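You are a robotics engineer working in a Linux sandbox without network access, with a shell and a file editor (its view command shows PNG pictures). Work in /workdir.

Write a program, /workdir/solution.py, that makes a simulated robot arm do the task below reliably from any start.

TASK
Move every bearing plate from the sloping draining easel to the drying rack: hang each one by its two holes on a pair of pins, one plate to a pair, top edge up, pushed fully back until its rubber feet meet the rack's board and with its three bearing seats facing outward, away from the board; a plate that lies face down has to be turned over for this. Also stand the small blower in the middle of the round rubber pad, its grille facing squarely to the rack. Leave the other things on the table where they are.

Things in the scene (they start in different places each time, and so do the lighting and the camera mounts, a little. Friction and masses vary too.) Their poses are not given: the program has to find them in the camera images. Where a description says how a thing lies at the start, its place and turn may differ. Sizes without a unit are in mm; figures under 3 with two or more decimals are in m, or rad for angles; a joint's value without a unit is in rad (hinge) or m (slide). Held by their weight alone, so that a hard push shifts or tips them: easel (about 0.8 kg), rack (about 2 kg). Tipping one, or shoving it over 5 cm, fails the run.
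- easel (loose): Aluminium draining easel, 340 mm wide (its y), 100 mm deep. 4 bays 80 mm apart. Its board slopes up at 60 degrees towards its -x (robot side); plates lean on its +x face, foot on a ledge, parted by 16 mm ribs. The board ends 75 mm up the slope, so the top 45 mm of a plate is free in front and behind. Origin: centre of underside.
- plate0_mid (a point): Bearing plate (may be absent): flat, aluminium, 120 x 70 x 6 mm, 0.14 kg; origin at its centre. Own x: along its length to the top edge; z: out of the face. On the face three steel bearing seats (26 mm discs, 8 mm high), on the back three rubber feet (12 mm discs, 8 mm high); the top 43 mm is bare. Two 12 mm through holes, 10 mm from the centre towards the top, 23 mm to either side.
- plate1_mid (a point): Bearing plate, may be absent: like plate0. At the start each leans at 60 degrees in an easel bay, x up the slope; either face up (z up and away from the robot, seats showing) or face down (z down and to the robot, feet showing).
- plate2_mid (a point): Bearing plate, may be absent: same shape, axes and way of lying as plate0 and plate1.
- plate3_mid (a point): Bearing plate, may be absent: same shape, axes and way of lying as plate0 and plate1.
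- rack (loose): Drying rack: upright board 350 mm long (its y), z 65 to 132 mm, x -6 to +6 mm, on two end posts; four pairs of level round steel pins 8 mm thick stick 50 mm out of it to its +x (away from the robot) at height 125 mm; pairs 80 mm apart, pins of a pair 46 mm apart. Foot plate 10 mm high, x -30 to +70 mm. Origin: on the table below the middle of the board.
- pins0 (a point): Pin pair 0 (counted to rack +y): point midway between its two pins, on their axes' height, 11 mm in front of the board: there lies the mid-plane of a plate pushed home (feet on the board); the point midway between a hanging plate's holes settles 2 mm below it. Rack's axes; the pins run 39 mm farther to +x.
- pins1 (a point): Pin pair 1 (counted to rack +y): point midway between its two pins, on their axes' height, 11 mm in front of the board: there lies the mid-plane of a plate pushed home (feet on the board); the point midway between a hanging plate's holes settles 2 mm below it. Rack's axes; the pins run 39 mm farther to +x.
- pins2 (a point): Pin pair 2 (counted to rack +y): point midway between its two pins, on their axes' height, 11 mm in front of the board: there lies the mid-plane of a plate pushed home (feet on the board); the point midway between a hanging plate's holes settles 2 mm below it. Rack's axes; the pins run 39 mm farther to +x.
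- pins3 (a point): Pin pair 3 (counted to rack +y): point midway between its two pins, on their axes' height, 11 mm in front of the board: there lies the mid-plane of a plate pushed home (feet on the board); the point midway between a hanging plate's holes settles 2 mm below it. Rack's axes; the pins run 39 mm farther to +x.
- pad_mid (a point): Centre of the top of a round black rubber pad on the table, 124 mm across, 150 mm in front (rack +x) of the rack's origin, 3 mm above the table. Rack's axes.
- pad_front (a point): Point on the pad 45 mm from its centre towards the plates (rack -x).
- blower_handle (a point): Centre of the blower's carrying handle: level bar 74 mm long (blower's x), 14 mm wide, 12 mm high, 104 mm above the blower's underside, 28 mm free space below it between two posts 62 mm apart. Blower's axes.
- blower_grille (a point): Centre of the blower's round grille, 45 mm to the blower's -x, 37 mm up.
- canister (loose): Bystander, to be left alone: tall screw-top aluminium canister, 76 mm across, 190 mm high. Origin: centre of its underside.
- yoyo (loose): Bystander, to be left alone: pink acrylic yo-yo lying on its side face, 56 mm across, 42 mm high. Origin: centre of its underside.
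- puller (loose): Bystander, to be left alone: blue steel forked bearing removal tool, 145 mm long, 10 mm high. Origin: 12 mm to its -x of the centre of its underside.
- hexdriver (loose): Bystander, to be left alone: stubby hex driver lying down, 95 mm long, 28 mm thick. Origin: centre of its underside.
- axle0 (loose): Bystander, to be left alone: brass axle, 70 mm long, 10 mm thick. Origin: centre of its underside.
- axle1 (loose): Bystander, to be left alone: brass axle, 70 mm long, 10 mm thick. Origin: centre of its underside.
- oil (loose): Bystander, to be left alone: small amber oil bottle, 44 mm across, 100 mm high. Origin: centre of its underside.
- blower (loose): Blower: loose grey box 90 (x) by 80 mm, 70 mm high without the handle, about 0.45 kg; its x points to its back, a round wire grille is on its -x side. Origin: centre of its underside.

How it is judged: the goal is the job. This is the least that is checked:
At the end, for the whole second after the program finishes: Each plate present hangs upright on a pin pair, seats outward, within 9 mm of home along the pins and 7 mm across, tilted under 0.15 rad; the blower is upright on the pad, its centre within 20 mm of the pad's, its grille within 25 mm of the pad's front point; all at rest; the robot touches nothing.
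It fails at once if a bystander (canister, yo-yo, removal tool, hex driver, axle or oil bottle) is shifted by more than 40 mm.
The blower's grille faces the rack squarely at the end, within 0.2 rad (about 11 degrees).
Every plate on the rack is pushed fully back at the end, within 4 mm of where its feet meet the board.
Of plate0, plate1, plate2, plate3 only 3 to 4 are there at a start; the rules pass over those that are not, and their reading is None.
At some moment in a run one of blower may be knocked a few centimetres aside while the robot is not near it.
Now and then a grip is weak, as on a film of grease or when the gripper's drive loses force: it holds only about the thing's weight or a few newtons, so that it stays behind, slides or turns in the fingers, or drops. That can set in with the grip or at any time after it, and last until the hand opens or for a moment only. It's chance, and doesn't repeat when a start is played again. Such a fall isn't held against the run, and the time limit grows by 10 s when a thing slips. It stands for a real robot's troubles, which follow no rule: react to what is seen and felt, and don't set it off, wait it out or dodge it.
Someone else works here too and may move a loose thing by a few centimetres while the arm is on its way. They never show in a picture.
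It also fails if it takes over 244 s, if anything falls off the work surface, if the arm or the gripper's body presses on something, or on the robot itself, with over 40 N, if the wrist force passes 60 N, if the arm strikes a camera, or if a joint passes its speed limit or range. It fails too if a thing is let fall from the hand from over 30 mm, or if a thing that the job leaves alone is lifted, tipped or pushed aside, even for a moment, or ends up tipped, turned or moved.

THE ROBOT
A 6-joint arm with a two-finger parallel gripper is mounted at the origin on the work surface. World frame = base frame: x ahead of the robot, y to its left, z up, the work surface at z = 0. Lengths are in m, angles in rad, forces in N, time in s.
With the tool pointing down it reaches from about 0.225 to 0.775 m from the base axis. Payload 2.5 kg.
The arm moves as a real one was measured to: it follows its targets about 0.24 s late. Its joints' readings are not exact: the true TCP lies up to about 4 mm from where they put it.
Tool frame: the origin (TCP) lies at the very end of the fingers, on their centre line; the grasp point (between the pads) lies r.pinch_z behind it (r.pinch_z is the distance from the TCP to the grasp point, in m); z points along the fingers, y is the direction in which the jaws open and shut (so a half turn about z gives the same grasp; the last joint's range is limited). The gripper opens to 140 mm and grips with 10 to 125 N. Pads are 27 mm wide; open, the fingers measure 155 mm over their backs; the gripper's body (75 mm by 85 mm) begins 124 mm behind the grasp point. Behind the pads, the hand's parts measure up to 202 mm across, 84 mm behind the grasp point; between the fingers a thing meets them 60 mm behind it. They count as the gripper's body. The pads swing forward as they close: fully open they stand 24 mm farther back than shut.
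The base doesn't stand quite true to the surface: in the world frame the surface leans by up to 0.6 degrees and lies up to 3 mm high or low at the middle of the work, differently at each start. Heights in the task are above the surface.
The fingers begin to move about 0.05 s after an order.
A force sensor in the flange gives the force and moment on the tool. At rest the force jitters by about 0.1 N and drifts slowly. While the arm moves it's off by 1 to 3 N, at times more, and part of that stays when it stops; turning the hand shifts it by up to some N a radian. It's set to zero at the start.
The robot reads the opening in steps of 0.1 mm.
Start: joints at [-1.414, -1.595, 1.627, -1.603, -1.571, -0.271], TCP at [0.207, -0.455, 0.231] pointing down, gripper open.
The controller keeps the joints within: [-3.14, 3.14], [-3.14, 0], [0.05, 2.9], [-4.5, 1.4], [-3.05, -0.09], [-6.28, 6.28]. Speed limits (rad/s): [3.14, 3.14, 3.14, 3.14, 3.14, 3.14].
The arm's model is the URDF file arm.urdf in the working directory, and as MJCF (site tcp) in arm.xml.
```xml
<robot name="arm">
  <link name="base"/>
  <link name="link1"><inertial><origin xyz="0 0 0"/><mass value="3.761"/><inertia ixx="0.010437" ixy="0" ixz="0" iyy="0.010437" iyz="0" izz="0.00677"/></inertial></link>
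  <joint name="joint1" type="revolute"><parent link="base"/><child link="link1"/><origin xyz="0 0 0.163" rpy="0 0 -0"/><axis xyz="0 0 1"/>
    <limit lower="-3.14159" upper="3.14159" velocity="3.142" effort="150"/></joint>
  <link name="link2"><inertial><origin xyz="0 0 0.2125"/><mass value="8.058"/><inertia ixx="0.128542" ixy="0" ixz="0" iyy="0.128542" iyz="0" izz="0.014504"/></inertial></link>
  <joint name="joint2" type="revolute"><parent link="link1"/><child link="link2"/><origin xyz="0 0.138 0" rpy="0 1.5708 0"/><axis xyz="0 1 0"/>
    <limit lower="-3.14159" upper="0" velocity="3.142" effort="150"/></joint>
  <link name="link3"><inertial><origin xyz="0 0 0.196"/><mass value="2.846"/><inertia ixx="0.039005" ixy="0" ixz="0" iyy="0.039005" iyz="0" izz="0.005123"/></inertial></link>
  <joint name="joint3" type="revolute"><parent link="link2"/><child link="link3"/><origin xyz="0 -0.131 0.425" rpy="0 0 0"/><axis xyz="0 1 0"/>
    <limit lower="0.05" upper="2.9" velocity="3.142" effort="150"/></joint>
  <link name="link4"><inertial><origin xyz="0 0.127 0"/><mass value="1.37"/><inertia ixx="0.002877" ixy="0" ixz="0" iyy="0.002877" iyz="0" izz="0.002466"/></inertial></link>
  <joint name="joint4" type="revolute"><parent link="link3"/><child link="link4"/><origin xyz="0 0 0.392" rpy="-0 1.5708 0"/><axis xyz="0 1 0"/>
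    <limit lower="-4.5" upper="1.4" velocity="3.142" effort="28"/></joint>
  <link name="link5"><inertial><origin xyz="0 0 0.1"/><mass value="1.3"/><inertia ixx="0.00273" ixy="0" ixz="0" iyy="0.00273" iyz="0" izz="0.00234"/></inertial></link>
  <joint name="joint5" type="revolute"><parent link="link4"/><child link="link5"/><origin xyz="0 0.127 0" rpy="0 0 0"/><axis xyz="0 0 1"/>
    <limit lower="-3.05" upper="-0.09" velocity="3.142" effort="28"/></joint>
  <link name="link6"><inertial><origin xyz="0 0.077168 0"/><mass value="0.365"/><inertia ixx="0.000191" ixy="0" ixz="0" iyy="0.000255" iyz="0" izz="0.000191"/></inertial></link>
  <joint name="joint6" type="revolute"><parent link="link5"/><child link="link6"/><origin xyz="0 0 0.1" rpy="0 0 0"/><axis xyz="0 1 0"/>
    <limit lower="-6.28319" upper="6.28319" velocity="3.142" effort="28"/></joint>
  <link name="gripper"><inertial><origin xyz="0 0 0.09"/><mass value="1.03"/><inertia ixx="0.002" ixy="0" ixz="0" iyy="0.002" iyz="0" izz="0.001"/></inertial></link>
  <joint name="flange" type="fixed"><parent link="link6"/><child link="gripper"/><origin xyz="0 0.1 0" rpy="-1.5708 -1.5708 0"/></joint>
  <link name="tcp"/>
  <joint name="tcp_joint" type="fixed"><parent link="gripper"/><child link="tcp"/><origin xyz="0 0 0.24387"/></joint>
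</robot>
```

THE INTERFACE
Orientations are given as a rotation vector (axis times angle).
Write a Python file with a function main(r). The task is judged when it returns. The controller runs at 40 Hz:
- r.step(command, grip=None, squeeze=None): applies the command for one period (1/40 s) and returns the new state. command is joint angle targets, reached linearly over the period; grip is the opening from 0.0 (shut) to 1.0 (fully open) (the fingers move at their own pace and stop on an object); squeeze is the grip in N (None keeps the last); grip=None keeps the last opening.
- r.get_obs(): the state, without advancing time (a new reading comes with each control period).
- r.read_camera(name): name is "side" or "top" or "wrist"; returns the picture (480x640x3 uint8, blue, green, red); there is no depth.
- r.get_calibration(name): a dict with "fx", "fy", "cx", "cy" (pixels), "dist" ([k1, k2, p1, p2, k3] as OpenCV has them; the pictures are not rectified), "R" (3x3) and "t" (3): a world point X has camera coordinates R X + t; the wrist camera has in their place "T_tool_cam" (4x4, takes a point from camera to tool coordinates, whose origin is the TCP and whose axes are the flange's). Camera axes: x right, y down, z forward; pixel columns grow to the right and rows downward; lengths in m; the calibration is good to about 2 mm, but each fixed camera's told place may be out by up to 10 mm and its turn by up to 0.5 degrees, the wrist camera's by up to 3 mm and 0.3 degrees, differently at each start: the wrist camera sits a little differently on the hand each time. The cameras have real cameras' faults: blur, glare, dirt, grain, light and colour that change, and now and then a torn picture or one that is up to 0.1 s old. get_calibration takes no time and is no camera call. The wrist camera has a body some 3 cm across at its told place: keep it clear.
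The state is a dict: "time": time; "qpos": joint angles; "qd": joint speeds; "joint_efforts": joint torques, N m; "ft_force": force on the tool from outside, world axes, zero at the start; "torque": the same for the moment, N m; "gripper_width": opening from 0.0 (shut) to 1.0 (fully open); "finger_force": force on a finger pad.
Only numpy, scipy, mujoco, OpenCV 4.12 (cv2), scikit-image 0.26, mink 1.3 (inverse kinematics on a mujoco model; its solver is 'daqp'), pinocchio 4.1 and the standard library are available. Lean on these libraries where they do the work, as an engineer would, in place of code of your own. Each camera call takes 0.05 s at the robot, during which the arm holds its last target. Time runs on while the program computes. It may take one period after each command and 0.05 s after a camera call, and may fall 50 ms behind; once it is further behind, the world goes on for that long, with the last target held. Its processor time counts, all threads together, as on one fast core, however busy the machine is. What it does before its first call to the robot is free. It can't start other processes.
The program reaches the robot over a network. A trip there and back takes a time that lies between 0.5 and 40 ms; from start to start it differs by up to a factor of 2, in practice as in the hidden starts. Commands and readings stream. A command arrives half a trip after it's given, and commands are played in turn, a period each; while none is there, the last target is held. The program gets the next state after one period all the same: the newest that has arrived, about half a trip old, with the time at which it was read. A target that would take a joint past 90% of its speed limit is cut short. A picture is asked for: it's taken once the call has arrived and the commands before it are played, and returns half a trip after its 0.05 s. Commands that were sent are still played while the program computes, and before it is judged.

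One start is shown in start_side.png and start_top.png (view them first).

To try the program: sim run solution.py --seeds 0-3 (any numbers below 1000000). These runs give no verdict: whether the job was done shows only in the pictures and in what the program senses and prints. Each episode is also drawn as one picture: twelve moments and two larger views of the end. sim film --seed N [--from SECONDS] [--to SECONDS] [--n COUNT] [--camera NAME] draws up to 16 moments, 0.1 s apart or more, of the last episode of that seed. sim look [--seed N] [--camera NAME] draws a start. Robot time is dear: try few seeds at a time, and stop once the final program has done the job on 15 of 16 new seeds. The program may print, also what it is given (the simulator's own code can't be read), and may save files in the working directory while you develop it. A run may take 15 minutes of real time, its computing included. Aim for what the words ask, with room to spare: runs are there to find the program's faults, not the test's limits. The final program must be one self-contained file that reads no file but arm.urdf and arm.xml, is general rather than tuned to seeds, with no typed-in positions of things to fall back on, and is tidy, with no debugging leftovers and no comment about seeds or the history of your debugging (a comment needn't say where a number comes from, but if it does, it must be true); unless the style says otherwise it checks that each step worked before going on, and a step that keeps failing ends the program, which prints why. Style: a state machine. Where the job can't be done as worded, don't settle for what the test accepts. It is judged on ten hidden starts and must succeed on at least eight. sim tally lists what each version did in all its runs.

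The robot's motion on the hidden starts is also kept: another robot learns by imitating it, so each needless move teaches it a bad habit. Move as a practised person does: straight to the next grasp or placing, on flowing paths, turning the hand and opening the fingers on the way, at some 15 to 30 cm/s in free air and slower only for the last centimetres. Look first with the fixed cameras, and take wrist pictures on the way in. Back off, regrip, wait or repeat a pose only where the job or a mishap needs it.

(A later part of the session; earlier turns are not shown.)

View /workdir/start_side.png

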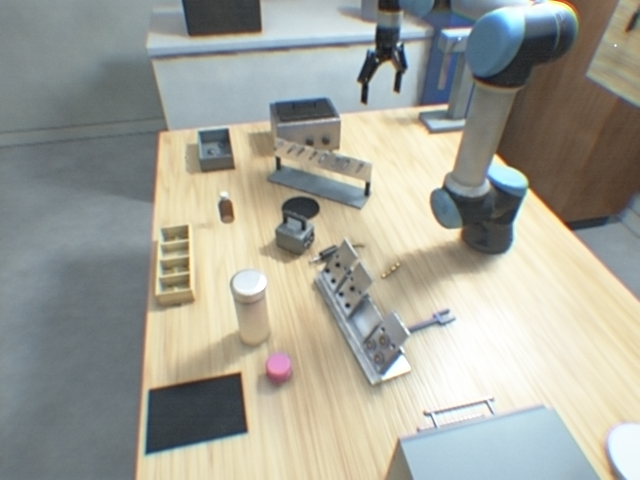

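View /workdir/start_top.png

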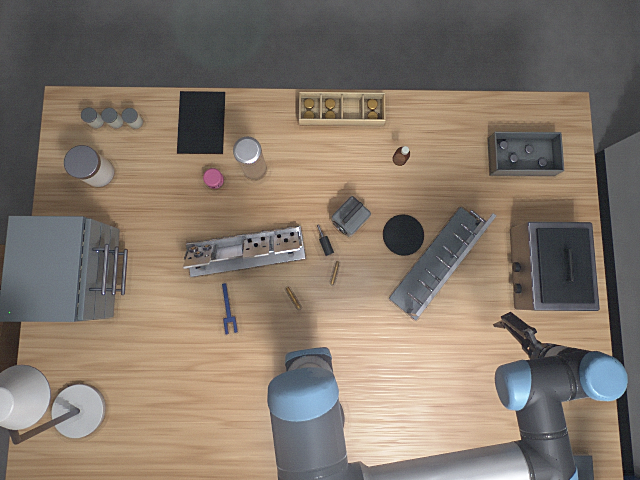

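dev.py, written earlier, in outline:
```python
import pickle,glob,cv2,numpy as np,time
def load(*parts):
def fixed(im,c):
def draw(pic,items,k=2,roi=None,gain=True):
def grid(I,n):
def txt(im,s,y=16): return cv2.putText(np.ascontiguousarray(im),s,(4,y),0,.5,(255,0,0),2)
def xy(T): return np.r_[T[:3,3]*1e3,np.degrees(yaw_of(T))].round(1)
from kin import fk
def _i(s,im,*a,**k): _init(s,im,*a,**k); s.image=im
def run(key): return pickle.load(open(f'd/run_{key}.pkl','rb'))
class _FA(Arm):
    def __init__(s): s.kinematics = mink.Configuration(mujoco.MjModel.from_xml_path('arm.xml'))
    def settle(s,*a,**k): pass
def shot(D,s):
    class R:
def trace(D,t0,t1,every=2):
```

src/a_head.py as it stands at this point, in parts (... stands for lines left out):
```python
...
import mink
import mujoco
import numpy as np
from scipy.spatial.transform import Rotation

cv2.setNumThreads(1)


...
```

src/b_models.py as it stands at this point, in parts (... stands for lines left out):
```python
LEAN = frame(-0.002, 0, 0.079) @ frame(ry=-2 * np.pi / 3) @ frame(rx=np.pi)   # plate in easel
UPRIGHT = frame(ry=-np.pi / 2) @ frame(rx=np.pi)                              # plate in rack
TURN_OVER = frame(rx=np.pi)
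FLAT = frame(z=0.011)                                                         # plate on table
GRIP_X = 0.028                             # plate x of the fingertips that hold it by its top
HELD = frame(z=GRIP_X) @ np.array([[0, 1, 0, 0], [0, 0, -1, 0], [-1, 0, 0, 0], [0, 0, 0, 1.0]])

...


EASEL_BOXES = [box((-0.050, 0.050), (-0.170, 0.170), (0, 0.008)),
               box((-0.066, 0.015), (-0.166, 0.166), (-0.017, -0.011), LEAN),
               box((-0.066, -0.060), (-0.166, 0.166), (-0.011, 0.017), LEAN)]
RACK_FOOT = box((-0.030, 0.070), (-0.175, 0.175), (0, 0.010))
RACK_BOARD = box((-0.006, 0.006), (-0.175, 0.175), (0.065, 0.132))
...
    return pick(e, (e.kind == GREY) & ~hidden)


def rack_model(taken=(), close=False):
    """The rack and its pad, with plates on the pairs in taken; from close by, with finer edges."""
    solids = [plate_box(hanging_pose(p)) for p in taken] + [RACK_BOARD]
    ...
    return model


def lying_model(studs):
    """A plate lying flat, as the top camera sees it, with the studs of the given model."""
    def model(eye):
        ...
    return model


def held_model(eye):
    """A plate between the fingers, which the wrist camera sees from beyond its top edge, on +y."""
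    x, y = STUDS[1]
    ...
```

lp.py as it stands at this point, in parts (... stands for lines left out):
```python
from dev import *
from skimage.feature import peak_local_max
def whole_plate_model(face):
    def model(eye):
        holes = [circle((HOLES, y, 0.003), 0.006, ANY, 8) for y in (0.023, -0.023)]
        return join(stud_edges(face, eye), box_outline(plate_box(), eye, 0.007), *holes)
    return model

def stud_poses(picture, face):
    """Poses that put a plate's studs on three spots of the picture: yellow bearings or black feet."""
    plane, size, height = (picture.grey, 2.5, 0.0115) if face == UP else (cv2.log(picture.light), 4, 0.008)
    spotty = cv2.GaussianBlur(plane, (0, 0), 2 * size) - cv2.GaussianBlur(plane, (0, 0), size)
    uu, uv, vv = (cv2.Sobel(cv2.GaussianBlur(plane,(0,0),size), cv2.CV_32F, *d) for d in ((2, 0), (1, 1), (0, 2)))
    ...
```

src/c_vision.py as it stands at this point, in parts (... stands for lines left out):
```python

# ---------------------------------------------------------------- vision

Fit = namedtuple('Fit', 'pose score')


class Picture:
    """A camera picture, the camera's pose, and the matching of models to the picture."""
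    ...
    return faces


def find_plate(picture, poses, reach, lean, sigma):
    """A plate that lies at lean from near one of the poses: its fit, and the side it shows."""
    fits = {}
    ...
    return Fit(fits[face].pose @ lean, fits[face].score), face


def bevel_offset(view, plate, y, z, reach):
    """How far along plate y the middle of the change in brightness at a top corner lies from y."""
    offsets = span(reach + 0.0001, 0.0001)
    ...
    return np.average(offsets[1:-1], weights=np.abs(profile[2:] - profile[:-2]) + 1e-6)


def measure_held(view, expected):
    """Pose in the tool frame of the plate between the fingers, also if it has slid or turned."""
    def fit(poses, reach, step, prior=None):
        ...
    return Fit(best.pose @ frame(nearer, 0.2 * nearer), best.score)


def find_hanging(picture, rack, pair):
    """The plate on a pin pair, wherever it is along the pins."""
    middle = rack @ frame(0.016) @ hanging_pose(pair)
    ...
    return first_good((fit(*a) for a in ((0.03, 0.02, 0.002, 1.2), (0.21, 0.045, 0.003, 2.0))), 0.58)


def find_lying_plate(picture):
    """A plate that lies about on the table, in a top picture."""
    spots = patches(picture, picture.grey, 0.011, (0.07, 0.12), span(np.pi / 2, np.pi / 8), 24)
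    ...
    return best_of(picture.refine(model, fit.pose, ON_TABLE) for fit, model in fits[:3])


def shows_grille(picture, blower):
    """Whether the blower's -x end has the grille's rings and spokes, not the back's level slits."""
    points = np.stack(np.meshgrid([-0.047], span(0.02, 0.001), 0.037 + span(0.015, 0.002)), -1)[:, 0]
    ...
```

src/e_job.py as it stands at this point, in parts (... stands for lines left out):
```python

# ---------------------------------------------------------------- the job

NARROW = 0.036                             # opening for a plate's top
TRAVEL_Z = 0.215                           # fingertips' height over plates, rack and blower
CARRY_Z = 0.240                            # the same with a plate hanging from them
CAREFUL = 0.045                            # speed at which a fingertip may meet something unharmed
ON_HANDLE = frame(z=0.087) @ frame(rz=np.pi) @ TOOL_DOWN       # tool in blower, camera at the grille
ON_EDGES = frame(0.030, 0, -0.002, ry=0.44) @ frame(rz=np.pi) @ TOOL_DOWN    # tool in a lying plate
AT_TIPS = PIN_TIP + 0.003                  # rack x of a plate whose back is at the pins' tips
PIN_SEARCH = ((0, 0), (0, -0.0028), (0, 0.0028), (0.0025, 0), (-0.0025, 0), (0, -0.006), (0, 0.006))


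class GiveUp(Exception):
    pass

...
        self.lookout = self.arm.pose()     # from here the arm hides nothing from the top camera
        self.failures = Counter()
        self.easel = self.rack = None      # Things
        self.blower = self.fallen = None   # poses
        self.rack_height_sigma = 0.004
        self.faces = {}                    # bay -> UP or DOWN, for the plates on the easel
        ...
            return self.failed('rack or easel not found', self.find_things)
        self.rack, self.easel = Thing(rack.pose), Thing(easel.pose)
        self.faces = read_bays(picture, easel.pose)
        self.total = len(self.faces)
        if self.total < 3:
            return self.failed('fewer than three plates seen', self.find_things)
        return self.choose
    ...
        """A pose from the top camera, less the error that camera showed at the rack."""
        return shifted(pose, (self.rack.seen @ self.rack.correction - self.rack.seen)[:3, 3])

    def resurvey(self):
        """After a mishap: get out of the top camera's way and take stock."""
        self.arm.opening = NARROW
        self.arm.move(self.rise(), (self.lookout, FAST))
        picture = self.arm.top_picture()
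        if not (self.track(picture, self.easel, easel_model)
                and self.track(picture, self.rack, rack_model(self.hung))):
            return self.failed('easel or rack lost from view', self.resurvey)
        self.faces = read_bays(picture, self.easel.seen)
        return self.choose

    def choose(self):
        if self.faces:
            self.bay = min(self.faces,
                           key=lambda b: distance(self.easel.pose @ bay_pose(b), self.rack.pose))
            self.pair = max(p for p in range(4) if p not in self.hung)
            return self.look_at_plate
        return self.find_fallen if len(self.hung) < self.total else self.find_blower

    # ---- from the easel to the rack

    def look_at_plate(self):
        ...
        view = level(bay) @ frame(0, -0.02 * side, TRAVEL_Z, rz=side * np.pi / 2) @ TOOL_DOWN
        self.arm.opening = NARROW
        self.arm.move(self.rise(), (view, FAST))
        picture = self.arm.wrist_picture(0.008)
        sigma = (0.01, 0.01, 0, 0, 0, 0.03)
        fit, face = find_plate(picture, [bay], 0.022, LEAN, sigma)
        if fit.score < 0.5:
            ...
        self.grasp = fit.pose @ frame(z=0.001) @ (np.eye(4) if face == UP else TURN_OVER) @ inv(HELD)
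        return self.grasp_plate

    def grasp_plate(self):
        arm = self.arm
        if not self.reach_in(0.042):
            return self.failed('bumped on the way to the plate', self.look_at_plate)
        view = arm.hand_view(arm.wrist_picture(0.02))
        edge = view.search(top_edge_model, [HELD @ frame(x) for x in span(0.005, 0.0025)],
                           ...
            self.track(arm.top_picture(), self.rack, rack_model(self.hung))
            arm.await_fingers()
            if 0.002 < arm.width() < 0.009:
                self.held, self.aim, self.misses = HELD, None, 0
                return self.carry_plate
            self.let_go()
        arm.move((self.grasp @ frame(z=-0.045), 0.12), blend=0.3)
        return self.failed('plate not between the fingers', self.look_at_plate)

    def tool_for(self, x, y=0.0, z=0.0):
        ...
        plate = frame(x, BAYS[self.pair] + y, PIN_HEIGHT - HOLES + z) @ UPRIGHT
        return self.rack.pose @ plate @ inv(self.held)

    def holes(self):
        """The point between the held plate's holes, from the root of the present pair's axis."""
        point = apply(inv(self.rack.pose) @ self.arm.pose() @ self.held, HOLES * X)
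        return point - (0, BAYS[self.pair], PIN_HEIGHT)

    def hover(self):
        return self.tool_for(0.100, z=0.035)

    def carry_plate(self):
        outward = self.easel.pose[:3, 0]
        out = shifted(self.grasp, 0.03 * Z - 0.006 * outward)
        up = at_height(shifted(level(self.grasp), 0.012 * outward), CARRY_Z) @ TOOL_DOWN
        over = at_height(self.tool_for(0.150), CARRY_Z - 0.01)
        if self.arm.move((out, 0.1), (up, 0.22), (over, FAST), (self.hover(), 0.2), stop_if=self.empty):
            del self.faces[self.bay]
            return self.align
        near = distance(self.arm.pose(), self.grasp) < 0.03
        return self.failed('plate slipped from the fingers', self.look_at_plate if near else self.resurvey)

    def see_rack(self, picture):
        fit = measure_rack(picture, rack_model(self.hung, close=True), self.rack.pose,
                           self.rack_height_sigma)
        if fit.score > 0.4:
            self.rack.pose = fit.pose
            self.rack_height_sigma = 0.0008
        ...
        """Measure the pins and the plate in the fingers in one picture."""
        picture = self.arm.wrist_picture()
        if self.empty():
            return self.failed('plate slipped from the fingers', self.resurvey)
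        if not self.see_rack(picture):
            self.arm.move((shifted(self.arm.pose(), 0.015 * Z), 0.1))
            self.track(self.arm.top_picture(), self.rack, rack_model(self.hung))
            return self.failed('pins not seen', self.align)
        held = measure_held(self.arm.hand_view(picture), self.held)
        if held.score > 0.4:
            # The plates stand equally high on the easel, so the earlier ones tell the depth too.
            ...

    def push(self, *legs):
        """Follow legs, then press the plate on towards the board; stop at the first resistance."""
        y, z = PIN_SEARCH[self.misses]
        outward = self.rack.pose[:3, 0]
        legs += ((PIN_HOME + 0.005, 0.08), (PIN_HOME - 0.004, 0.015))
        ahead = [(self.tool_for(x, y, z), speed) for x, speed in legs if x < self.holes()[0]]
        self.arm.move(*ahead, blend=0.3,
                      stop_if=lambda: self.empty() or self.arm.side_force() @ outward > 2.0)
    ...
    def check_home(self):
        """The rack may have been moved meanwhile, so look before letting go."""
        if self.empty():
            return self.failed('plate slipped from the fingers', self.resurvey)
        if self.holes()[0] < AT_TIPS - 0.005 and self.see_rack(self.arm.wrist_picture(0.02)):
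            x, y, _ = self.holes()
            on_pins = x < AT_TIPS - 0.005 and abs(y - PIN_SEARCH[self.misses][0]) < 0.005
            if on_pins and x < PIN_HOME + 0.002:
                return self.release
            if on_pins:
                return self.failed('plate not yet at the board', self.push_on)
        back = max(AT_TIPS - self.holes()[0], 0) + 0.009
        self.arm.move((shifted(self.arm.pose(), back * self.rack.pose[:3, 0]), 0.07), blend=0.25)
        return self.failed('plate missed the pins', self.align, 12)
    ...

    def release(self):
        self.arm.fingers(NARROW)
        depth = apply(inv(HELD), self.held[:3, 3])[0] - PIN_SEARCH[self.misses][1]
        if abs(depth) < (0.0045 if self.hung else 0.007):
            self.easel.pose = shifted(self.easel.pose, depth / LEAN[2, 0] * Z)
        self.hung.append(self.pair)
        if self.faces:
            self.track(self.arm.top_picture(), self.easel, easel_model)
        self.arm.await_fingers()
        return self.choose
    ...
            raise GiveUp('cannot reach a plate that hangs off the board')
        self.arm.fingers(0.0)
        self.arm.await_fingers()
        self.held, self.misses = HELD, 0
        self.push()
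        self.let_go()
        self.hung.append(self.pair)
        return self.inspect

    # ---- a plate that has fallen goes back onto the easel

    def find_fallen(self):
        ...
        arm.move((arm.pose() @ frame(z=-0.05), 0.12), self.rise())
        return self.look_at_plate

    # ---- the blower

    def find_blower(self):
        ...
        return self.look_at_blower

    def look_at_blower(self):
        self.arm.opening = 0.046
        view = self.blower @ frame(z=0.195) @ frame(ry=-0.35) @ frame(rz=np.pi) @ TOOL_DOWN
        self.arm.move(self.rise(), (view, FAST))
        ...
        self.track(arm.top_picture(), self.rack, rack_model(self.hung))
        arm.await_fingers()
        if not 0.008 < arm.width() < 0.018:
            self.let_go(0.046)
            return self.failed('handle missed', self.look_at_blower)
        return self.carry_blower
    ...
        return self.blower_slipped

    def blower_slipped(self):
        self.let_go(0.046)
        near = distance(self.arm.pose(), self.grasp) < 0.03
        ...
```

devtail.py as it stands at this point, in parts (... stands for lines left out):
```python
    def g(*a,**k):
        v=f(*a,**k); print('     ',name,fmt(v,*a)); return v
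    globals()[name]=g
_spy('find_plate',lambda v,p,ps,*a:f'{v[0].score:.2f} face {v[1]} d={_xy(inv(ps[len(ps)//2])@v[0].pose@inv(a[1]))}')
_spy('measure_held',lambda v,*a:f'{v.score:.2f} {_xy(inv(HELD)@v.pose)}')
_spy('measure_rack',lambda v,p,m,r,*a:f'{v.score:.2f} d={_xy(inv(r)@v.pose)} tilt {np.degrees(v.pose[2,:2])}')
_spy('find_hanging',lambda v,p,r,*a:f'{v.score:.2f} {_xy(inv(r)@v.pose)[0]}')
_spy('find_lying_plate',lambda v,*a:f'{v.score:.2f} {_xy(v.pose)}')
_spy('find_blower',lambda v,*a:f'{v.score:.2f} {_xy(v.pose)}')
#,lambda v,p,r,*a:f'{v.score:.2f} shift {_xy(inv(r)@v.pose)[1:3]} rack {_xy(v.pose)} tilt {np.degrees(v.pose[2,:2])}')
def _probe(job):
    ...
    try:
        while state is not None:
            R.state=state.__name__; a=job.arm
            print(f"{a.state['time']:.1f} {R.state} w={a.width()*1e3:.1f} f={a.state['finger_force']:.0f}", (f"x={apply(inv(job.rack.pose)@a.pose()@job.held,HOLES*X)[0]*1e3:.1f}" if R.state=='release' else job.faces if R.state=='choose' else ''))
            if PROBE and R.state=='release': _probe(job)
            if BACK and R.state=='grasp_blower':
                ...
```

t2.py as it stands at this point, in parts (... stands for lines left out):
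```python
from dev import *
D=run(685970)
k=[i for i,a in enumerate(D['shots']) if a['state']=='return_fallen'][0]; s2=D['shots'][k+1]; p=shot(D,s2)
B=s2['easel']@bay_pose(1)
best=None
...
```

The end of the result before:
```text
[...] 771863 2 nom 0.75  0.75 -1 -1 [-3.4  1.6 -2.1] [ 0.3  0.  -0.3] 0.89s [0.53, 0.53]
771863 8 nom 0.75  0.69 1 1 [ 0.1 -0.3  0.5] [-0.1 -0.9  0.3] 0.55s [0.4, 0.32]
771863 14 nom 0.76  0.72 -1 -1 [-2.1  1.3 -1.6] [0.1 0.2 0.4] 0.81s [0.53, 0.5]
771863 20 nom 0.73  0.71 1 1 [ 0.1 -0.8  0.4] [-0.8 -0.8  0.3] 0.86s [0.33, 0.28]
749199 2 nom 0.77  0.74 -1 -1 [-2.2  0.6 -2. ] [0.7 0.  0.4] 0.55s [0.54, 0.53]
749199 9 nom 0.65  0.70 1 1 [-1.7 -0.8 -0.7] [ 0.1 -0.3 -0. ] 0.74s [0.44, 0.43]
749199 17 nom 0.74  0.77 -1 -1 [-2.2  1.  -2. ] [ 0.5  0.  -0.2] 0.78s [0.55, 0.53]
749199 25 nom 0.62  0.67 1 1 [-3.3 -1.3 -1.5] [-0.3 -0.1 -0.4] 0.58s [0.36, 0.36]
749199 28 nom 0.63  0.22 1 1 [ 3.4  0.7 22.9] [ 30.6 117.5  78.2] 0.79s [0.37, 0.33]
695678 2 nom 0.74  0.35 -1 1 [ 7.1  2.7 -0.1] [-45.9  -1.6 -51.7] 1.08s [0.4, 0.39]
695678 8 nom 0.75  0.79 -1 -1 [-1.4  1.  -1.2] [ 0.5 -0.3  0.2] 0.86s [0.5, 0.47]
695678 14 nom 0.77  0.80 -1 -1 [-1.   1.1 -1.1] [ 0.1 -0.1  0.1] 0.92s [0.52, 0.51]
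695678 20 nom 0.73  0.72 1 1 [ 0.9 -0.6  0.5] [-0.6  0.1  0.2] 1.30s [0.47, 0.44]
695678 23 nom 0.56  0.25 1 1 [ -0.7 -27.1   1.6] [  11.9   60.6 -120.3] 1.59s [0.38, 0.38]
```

```bash
cd /workdir; cp -r src src_v9; python3 - <<'E'
import re
def sub(f,a,b):
    s=open(f).read(); assert s.count(a)==1,(f,a,s.count(a)); open(f,'w').write(s.replace(a,b))
def between(f,a,b,new):
    s=open(f).read(); i=s.index(a); j=s.index(b,i); open(f,'w').write(s[:i]+new+s[j:])
A,B,C,E='src/a_head.py','src/b_models.py','src/c_vision.py','src/e_job.py'
sub(A,"from scipy.spatial.transform import Rotation\n","from scipy.spatial.transform import Rotation\nfrom skimage.feature import peak_local_max\n")
sub(B,"FLAT = frame(z=0.011)                                                         # plate on table\n","")
sub(B,"""(-0.166, 0.166), (-0.017, -0.011), LEAN),
               box((-0.066, -0.060), (-0.166, 0.166), (-0.011, 0.017), LEAN)]""","""(-0.162, 0.162), (-0.017, -0.011), LEAN),
               box((-0.066, -0.060), (-0.162, 0.162), (-0.011, 0.019), LEAN)]
RIBS = [box((-0.060, 0), (y - 0.0015, y + 0.0015), (-0.011, 0.005), LEAN) for y in span(0.16, 0.08)]""")
sub(B,"def rack_model(",'''def empty_easel_model(plate):
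    """The empty easel with its ribs, partly hidden by a plate at the given pose over it."""
    def model(eye):
        e = join(outline(EASEL_BOXES, eye, 0.006), *(box_outline(b, eye, 0.004) for b in RIBS))
        return pick(e, ~blocked([plate_box(plate)], eye, e.point))
    return model


def rack_model(''')
between(B,"def lying_model(","def held_model(",'''def whole_plate_model(face):
    """The same for a plate that lies free, with all of its rim and its holes."""
    def model(eye):
        holes = [circle((HOLES, y, 0.003), 0.006, ANY, 8) for y in (0.023, -0.023)]
        return join(stud_edges(face, eye), box_outline(plate_box(), eye, 0.007), *holes)
    return model


''')
between(C,"def find_plate(","def bevel_offset(",'''def find_leaning_plate(picture, bay):
    """The plate in a bay and the side it shows, also if the easel was moved or it stands crooked."""
    def fit(poses, reach, step, sigma):
        fits = {}
        for face in (UP, DOWN):
            def model(eye):
                return moved(LEAN, plate_model(face)(apply(inv(LEAN), eye)))
            rough = picture.search(model, poses, reach, step, 1.2)
            fits[face] = picture.refine(model, rough.pose, sigma)
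        face = max(fits, key=lambda f: fits[f].score)
        return Plate(fits[face].pose @ LEAN, fits[face].score, face)
    crooked = [bay @ LEAN @ frame(ry=a) @ inv(LEAN) for a in (0, 0.06, 0.12, 0.18)]
    tries = (([bay], 0.022, 0.0016, (0.01, 0.01, 0, 0, 0, 0.03)),
             (turns(bay, 0.16, 0.08), 0.05, 0.0016, (0.01, 0.01, 0, 0, 0, 0.03)),
             ([p for c in crooked for p in turns(c, 0.08, 0.08)], 0.026, 0.0016,
              (0.01, 0.01, 0.004, 0.04, 0.04, 0.05)))
    return first_good((fit(*a) for a in tries), 0.6)


def stud_poses(picture, face):
    """Poses that put a plate's studs on three round spots: yellow bearings or black feet."""
    plane, size, height = (picture.grey, 2.5, 0.0115) if face == UP else (cv2.log(picture.light), 4, 0.008)
    smooth = cv2.GaussianBlur(plane, (0, 0), size)
    uu, uv, vv = (cv2.Sobel(smooth, cv2.CV_32F, *d) for d in ((2, 0), (1, 1), (0, 2)))
    roundness = uu + vv - np.hypot(uu - vv, 2 * uv)
    spots = peak_local_max(roundness * picture.free, min_distance=6, num_peaks=32)[:, ::-1].astype(float)
    c = picture.calibration
    matrix = np.array([[c['fx'], 0, c['cx']], [0, c['fy'], c['cy']], [0, 0, 1]])
    studs = np.c_[STUDS, np.full(3, height)]
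    near = np.linalg.norm(spots[:, None] - spots, axis=2) < 0.043 * c['fx'] / (picture.pose[2, 3] - 0.13)
    for i, j, k in itertools.permutations(range(len(spots)), 3):
        if near[i, j] and near[j, k] and near[i, k]:
            solutions = cv2.solveP3P(studs, spots[[i, j, k]], matrix, np.array(c['dist']), cv2.SOLVEPNP_AP3P)
            for turn, place in zip(*solutions[1:]):
                pose = picture.pose @ frame(*place.ravel(), *turn.ravel())
                if -0.03 < pose[2, 3] < 0.13 and pose[:3, 2] @ unit((picture.pose - pose)[:3, 3]) > 0.25:
                    yield pose


def fit_loose_plate(picture, pose, face):
    """Fit a plate in all six freedoms, starting from a rough pose."""
    model = whole_plate_model(face)
    pose = picture.search(model, [pose], 0.01, 0.0015, 1.2).pose
    for _ in range(2):
        pose, score = picture.refine(model, pose, (0.01, 0.01, 0.01, 0.15, 0.15, 0.1), (6, 4, 2.5, 1.5))
    return Plate(pose, score, face)


def find_loose_plate(picture):
    """The clearest plate in a wrist picture, however it lies."""
    plates = [Plate(None, 0.0, None)]
    for face in (UP, DOWN):
        model = whole_plate_model(face)
        poses = sorted(stud_poses(picture, face), key=lambda p: -picture.score(model, p, 2.0))
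        plates += [fit_loose_plate(picture, pose, face) for pose in poses[:8]]
    return best_of(plates)


''')
sub(C,"Fit = namedtuple('Fit', 'pose score')\n","Fit = namedtuple('Fit', 'pose score')\nPlate = namedtuple('Plate', 'pose score face')     # z of the pose is out of the side that is seen\n")
between(C,"def find_lying_plate(","def shows_grille(","")
between(C,"def measure_held(","def find_hanging(",'''def measure_held(view):
    """Tool-frame poses for the plate between the fingers: as it was gripped, and slid or turned."""
    def fit(poses, reach, step, prior=None):
        rough = view.search(held_model, poses, reach, step, 0.8, (X, Z)).pose
        pose, score = view.refine(held_model, rough, (0.005, 0.005, 0.001, 0, 0.005, 0.01),
                                  (2, 1.5, 1.5), prior)
        # The depth comes from the top edge's width, and a glint on a corner's bevel widens it.
        near = bevel_offset(view, pose, 0.035, (-0.0015, 0.0015), 0.001)
        far = bevel_offset(view, pose, -0.03485, (0.0003, 0.0018), 0.002)
        nearer = np.clip(0.0009 + 8.2 * near - 3.5 * far, -0.003, 0.003)
        return Fit(pose @ frame(nearer, 0.2 * nearer), score)
    firm = fit(turns(HELD, 0.01, 0.01), (0.004, 0.007), 0.0005, HELD)
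    slid = fit(turns(HELD @ frame(-0.011), 0.08, 0.01), (0.007, 0.015), 0.0007)
    if max(firm.score, slid.score) < 0.5:
        slid = fit(turns(HELD @ frame(-0.011), 0.36, 0.02), (0.03, 0.016), 0.001)
    return firm, slid


''')

# ---- job
sub(E,"PIN_SEARCH = ((0, 0), (0, -0.0028), (0, 0.0028), (0.0025, 0), (-0.0025, 0), (0, -0.006), (0, 0.006))\n",
"""CLEARANCE = 0.002                          # of a pin in its hole
FLOOR_VIEWS = ((-0.13, 0), (0.0, np.pi), (0.0, 0))     # hand's place and heading around a drop
""")
sub(E,"class GiveUp(",'''def best_aim(missed):
    """The offset (y, z) from the measured pins that is likeliest to fit, given those that missed.

    Also returns that likelihood. The measurement's error is taken as heavy-tailed, larger in z.
    """
    y, z = np.meshgrid(*[span(0.01, 0.0002)] * 2)
    belief = (1 + (y / 0.0014) ** 2 + (z / 0.0024) ** 2) ** -3
    belief /= belief.sum()
    for a, b in missed:
        belief[np.hypot(y - a, z - b) < 1.2 * CLEARANCE] *= 0.03
    chance = cv2.filter2D(belief, -1, np.exp(-(np.hypot(y, z) / CLEARANCE) ** 4))
    i = chance.argmax()
    return (y.flat[i], z.flat[i]), chance.flat[i]


class GiveUp(''')
between(E,"        self.blower = self.fallen = None","    def run(",'''        self.blower = None                 # pose
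        self.rack_height_sigma = 0.004
        self.faces = {}                    # bay -> UP or DOWN, for the plates on the easel
        self.hung = []                     # pin pairs that carry a plate
        self.drops = []                    # poses at which plates were lost
        self.views = 0                     # looks so far for the last lost plate
        self.plate = None                  # the plate in work, as last seen
        self.bay = self.pair = None        # where it comes from and goes to
        self.grasp = None                  # tool pose for the next or last grasp
        self.held = None                   # pose of the held plate in the tool frame
        self.aim = (0, 0)                  # offset of its holes from the measured pins
        self.misses = []                   # tool poses in the rack's frame that missed the pins
        self.missed_at = None              # the last such pose, until the rack is measured again

''')
sub(E,"""        self.total = len(self.faces)
        if self.total < 3:""","        if len(self.faces) < 3:")
between(E,"    def resurvey(","    # ---- from the easel",'''    def resurvey(self):
        """After a mishap with the blower: get out of the top camera's way and take stock."""
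        self.arm.move(self.rise(), (self.lookout, FAST))
        if not self.track(self.arm.top_picture(), self.rack, rack_model(self.hung)):
            return self.failed('rack lost from view', self.resurvey)
        return self.find_blower

    def choose(self):
        if not (self.faces or self.drops):
            return self.find_blower
        self.pair = max(p for p in range(4) if p not in self.hung)
        if not self.faces:
            self.views = 0
            return self.find_fallen
        self.bay = min(self.faces, key=lambda b: distance(self.easel.pose @ bay_pose(b), self.rack.pose))
        return self.look_at_plate

''')
between(E,"        picture = self.arm.wrist_picture(0.008)\n        sigma","    def grasp_plate(",'''        self.plate = find_leaning_plate(self.arm.wrist_picture(0.008), bay)
        if self.plate.score < 0.5:
            return self.plate_lost('plate not seen in its bay', bay)
        easel = level(self.plate.pose @ inv(bay_pose(self.bay)))
        self.easel.pose = at_height(easel, self.easel.pose[2, 3])
        if distance(self.plate.pose, bay @ LEAN) > 0.035 or self.plate.face != self.faces[self.bay]:
            self.faces[self.bay] = self.plate.face
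            return self.failed('plate not as expected', self.look_at_plate)
        self.grasp = self.on_top()
        return self.grasp_plate

    def on_top(self):
        """Tool pose for the plate's top; a little in front of it, so as not to press on the easel."""
        turn = np.eye(4) if self.plate.face == UP else TURN_OVER
        return self.plate.pose @ frame(z=0.001) @ turn @ inv(HELD)

    def plate_lost(self, why, where):
        """Note the place for later: the way back for a fallen plate needs an empty easel."""
        self.faces.pop(self.bay, None)
        self.drops.append(where)
        return self.failed(why, self.choose)

    def look_again(self):
        return self.look_at_plate if self.bay in self.faces else self.look_at_fallen

''')
sub(E,"return self.failed('bumped on the way to the plate', self.look_at_plate)","return self.failed('bumped on the way to the plate', self.look_again)")
sub(E,"self.held, self.aim, self.misses = HELD, None, 0","self.held, self.misses, self.missed_at = HELD, [], None")
sub(E,"'plate not between the fingers', self.look_at_plate","'plate not between the fingers', self.look_again")
between(E,"    def carry_plate(","    def see_rack(",'''    def carry_plate(self):
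        outward = level(self.plate.pose @ inv(LEAN))[:3, 0]
        out = shifted(self.grasp, 0.03 * Z - 0.006 * outward)
        up = at_height(shifted(level(self.grasp), 0.012 * outward), CARRY_Z) @ TOOL_DOWN
        over = at_height(self.tool_for(0.150), CARRY_Z - 0.01)
        if self.arm.move((out, 0.1), (up, 0.22), (over, FAST), (self.hover(), 0.2), stop_if=self.empty):
            return self.align
        if distance(self.arm.pose(), self.grasp) < 0.03:
            return self.failed('plate stayed behind', self.look_again)
        return self.plate_dropped

    def plate_dropped(self):
        return self.plate_lost('plate slipped from the fingers', self.arm.pose())

''')
s=open(E).read(); s=s.replace("return self.failed('plate slipped from the fingers', self.resurvey)","return self.plate_dropped"); open(E,'w').write(s)
between(E,"        held = measure_held(","    def push(",'''        if self.missed_at is not None:
            self.misses.append(inv(level(at_height(self.rack.pose, 0))) @ self.missed_at)
        firm, slid = measure_held(self.arm.hand_view(picture))
        if max(firm.score, slid.score) < 0.4:
            firm = Fit(HELD, 0.4)
        # The plates stand equally high on the easel, so the earlier ones tell the depth too.
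        depth = apply(inv(HELD), firm.pose[:3, 3])[0]
        if self.hung and abs(depth) < 0.0035:
            firm = Fit(firm.pose @ frame(-0.4 * depth), firm.score)
        choices = []
        for held, weight in ((firm.pose, 1), (slid.pose, np.exp((slid.score - firm.score - 0.07) / 0.04))):
            tools = [level(at_height(self.rack.pose, 0)) @ miss for miss in self.misses]
            aim, chance = best_aim([self.holes(tool @ held)[1:] for tool in tools])
            choices.append((weight * chance, held, aim))
        _, self.held, self.aim = max(choices, key=lambda c: c[0])
        return self.thread

''')
between(E,"    def holes(","    def hover(",'''    def holes(self, plate=None):
        """The point between a plate's holes, by default the held one's, from the pair's axis."""
        plate = self.arm.pose() @ self.held if plate is None else plate
        return apply(inv(self.rack.pose) @ plate, HOLES * X) - (0, BAYS[self.pair], PIN_HEIGHT)

''')
sub(E,"        y, z = PIN_SEARCH[self.misses]\n","")
sub(E,"self.tool_for(x, y, z), speed) for x","self.tool_for(x, *self.aim), speed) for x")
sub(E,"abs(y - PIN_SEARCH[self.misses][0])","abs(y - self.aim[0])")
sub(E,"        back = max(AT_TIPS","        self.missed_at = self.arm.pose()\n        back = max(AT_TIPS")
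sub(E,"- PIN_SEARCH[self.misses][1]","- self.aim[1]")
sub(E,"        self.hung.append(self.pair)\n        if self.faces:","        self.hung.append(self.pair)\n        self.faces.pop(self.bay, None)\n        if self.faces:")
sub(E,"self.held, self.misses = HELD, 0","self.held, self.aim = HELD, (0, 0)")
between(E,"    # ---- a plate that has fallen","    # ---- the blower",'''    # ---- a fallen plate: taken by its top if that stands up, else put back onto the easel

    def find_fallen(self):
        x, y = self.drops[-1][:2, 3]
        offset, heading = FLOOR_VIEWS[self.views]
        self.arm.opening = NARROW
        view = frame(x, y, 0.27, rz=np.arctan2(y, x)) @ frame(offset, rz=heading) @ TOOL_DOWN
        self.arm.move(self.rise(), (view, FAST))
        self.plate = find_loose_plate(self.arm.wrist_picture())
        if self.plate.score > 0.55:
            self.drops.pop()
            return self.look_at_fallen
        self.views += 1
        if self.views == len(FLOOR_VIEWS):
            raise GiveUp('a fallen plate cannot be found')
        return self.find_fallen

    def look_at_fallen(self):
        standing = self.plate.pose[2, 0] > 0.6

        def grasp():
            return self.on_top() if standing else self.plate.pose @ ON_EDGES
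        if grasp()[2, 2] > -0.55:
            raise GiveUp('a fallen plate lies where the hand cannot take it')
        view = grasp() @ frame(z=(TRAVEL_Z - grasp()[2, 3]) / grasp()[2, 2])
        self.arm.opening = NARROW if standing else WIDE
        self.arm.move(self.rise(), (view, FAST))
        plate = fit_loose_plate(self.arm.wrist_picture(), self.plate.pose, self.plate.face)
        if plate.score > 0.5:
            self.plate = plate
        elif not standing:                 # one that stands is seen edge on from here
            return self.plate_lost('fallen plate not where it was', self.plate.pose)
        self.grasp = grasp()
        return self.grasp_plate if standing else self.grasp_edges

    def grasp_edges(self):
        """Feel for what the plate lies on, then close just above that on its long edges."""
        arm = self.arm
        legs = [(self.grasp @ frame(z=z), speed)
                for z, speed in ((-0.09, 0.18), (-0.025, 0.08), (-0.008, 0.03), (0.013, 0.018))]
        if not arm.move(*legs, blend=0.35, stop_if=lambda: arm.jolt() @ self.grasp[:3, 2] < -4.5):
            arm.move((arm.pose() @ frame(z=-0.005), 0.03), blend=0.15)
        self.grasp = arm.pose()
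        self.held = inv(self.grasp) @ self.plate.pose
        if self.held[2, 3] < 0.03:
            arm.fingers(0.0)
            arm.await_fingers()
            if 0.063 < arm.width() < 0.074:
                self.held[1, 3] = 0
                return self.carry_back
            self.let_go(WIDE)
        arm.move((self.grasp @ frame(z=-0.04), 0.1), blend=0.3)
        return self.failed('fallen plate missed', self.look_at_fallen, 2)

    def tool_in_bay(self, up, out):
        return self.easel.pose @ bay_pose(self.bay) @ frame(up, 0, out) @ inv(self.held)

    def edges_lost(self):
        return self.arm.width() < 0.06

    def carry_back(self):
        self.bay = 1
        above = self.tool_in_bay(0.045, 0.035)
        self.arm.move((shifted(self.grasp, 0.04 * Z), 0.12), (at_height(self.grasp, TRAVEL_Z), 0.22),
                      (at_height(above, CARRY_Z), 0.25), (above, 0.15), stop_if=self.edges_lost)
        return self.plate_dropped if self.edges_lost() else self.lean_on_easel

    def lean_on_easel(self):
        """Measure the bay and the plate in one picture, then slide the plate down to the ledge."""
        arm = self.arm
        picture = arm.wrist_picture()
        held = fit_loose_plate(arm.hand_view(picture), self.held, self.plate.face)
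        if held.score > 0.55:
            self.held = held.pose
        model = empty_easel_model(inv(self.easel.pose) @ arm.pose() @ self.held)
        poses = [shifted(p, z * Z) for p in turns(self.easel.pose, 0.12, 0.02) for z in span(0.004, 0.004)]
        easel = picture.refine(model, picture.search(model, poses, 0.03, 0.0015, 1.2).pose,
                               (0.005, 0.005, 0.003, 0, 0, 0.03))
        if easel.score > 0.35:
            self.easel.pose = easel.pose
        arm.move((self.tool_in_bay(0.02, 0.002), 0.08), (self.tool_in_bay(0.008, 0.001), 0.05),
                 (self.tool_in_bay(-0.008, 0.001), 0.015), blend=0.3,
                 stop_if=lambda: self.edges_lost() or arm.jolt()[2] > 3.5)
        if self.edges_lost():
            return self.plate_dropped
        self.let_go(WIDE)
        arm.move((arm.pose() @ frame(z=-0.05), 0.12), self.rise())
        self.faces[self.bay] = self.plate.face
        return self.look_at_plate

''')
sub(E,"NARROW = 0.036                             # opening for a plate's top\n","NARROW, MEDIUM, WIDE = 0.036, 0.046, 0.088     # openings: plate's top, handle, plate's width\n")
s=open(E).read(); s=s.replace("opening = 0.046","opening = MEDIUM").replace("let_go(0.046)","let_go(MEDIUM)"); open(E,'w').write(s)
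# dev wrapper
T='devtail.py'
between(T,"_spy('find_plate'","_spy('measure_rack'","""_spy('find_leaning_plate',lambda v,p,b:f'{v.score:.2f} face {v.face} d={_xy(inv(b)@v.pose@inv(LEAN))} lean {np.degrees(np.arcsin(v.pose[2,0])):.1f}')
_spy('measure_held',lambda v,*a:' | '.join(f'{x.score:.2f} {_xy(inv(HELD)@x.pose)}' for x in v))
""")
between(T,"_spy('find_lying_plate'","_spy('find_blower'","_spy('find_loose_plate',lambda v,*a:f'{v.score:.2f} {v.face} {_xy(v.pose)} up {v.pose[2,:3]}' if v.face else '')\n")
sub(T,"job.faces if R.state=='choose' else ''","job.faces if R.state=='choose' else f'aim {np.array(job.aim)*1e3} held {_xy(inv(HELD)@job.held)}' if R.state=='thread' else ''")
E
cat > t2.py <<'E'
from dev import *
D=run(685970);S=D['shots']
k=[i for i,a in enumerate(S) if a['state']=='return_fallen'][0]; s=S[k]; p=shot(D,s); tool=p.pose@inv(s['mount'])
h=fit_loose_plate(fa.hand_view(p),s['held'],UP); print(h.score,xy(inv(s['held'])@h.pose),rotvec((inv(s['held'])@h.pose)[:3,:3]))
t=time.time(); model=empty_easel_model(inv(s['easel'])@tool@h.pose)
poses = [shifted(q, z * Z) for q in turns(s['easel'], 0.12, 0.02) for z in span(0.004, 0.004)]
e=p.refine(model, p.search(model, poses, 0.03, 0.0015, 1.2).pose,(0.005, 0.005, 0.003, 0, 0, 0.03)); print(e.score,xy(e.pose),time.time()-t)
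cv2.imwrite('v.png',draw(p,[(model,e.pose),(whole_plate_model(UP),tool@h.pose)],3,(0,0,520,350)))
for s in S[k+1:k+3]:
    p=shot(D,s); t=time.time(); f=find_leaning_plate(p,S[k+1]['easel']@frame(y=BAYS[1])); print(f.score,f.face,xy(f.pose),np.degrees(np.arcsin(f.pose[2,0])),time.time()-t)
m=[]
for i in range(7): a,c=best_aim(m); print(np.array(a)*1e3,c); m.append(a)
t=time.time(); best_aim([]); print(time.time()-t)
E
python3 t2.py
```

View /workdir/v.png

```text
0.7892430424690247 [-3.1  0.5 -2.5 -0.2] [-0.0356  0.0485 -0.0022]
0.45290014147758484 [428.8 182.3   0.4   5.8] 1.0210750102996826
0.8171821236610413 1 [ 431.2  140.6   73.4 -174.5] 54.0023208854787 0.260387659072876
0.8589467406272888 1 [ 431.3  140.8   74.8 -175.7] 54.27946745555715 0.25083112716674805
[0. 0.] 0.6855474784423383
[ 0.  -2.6] 0.05282206958445945
[0.  2.6] 0.05281351910610952
[1.8 0. ] 0.009620386672265797
[-2.4  0. ] 0.00867428267023957
[ 0.  -5.2] 0.004318441061717168
[0.  5.2] 0.004318441061717168
0.001535654067993164
```

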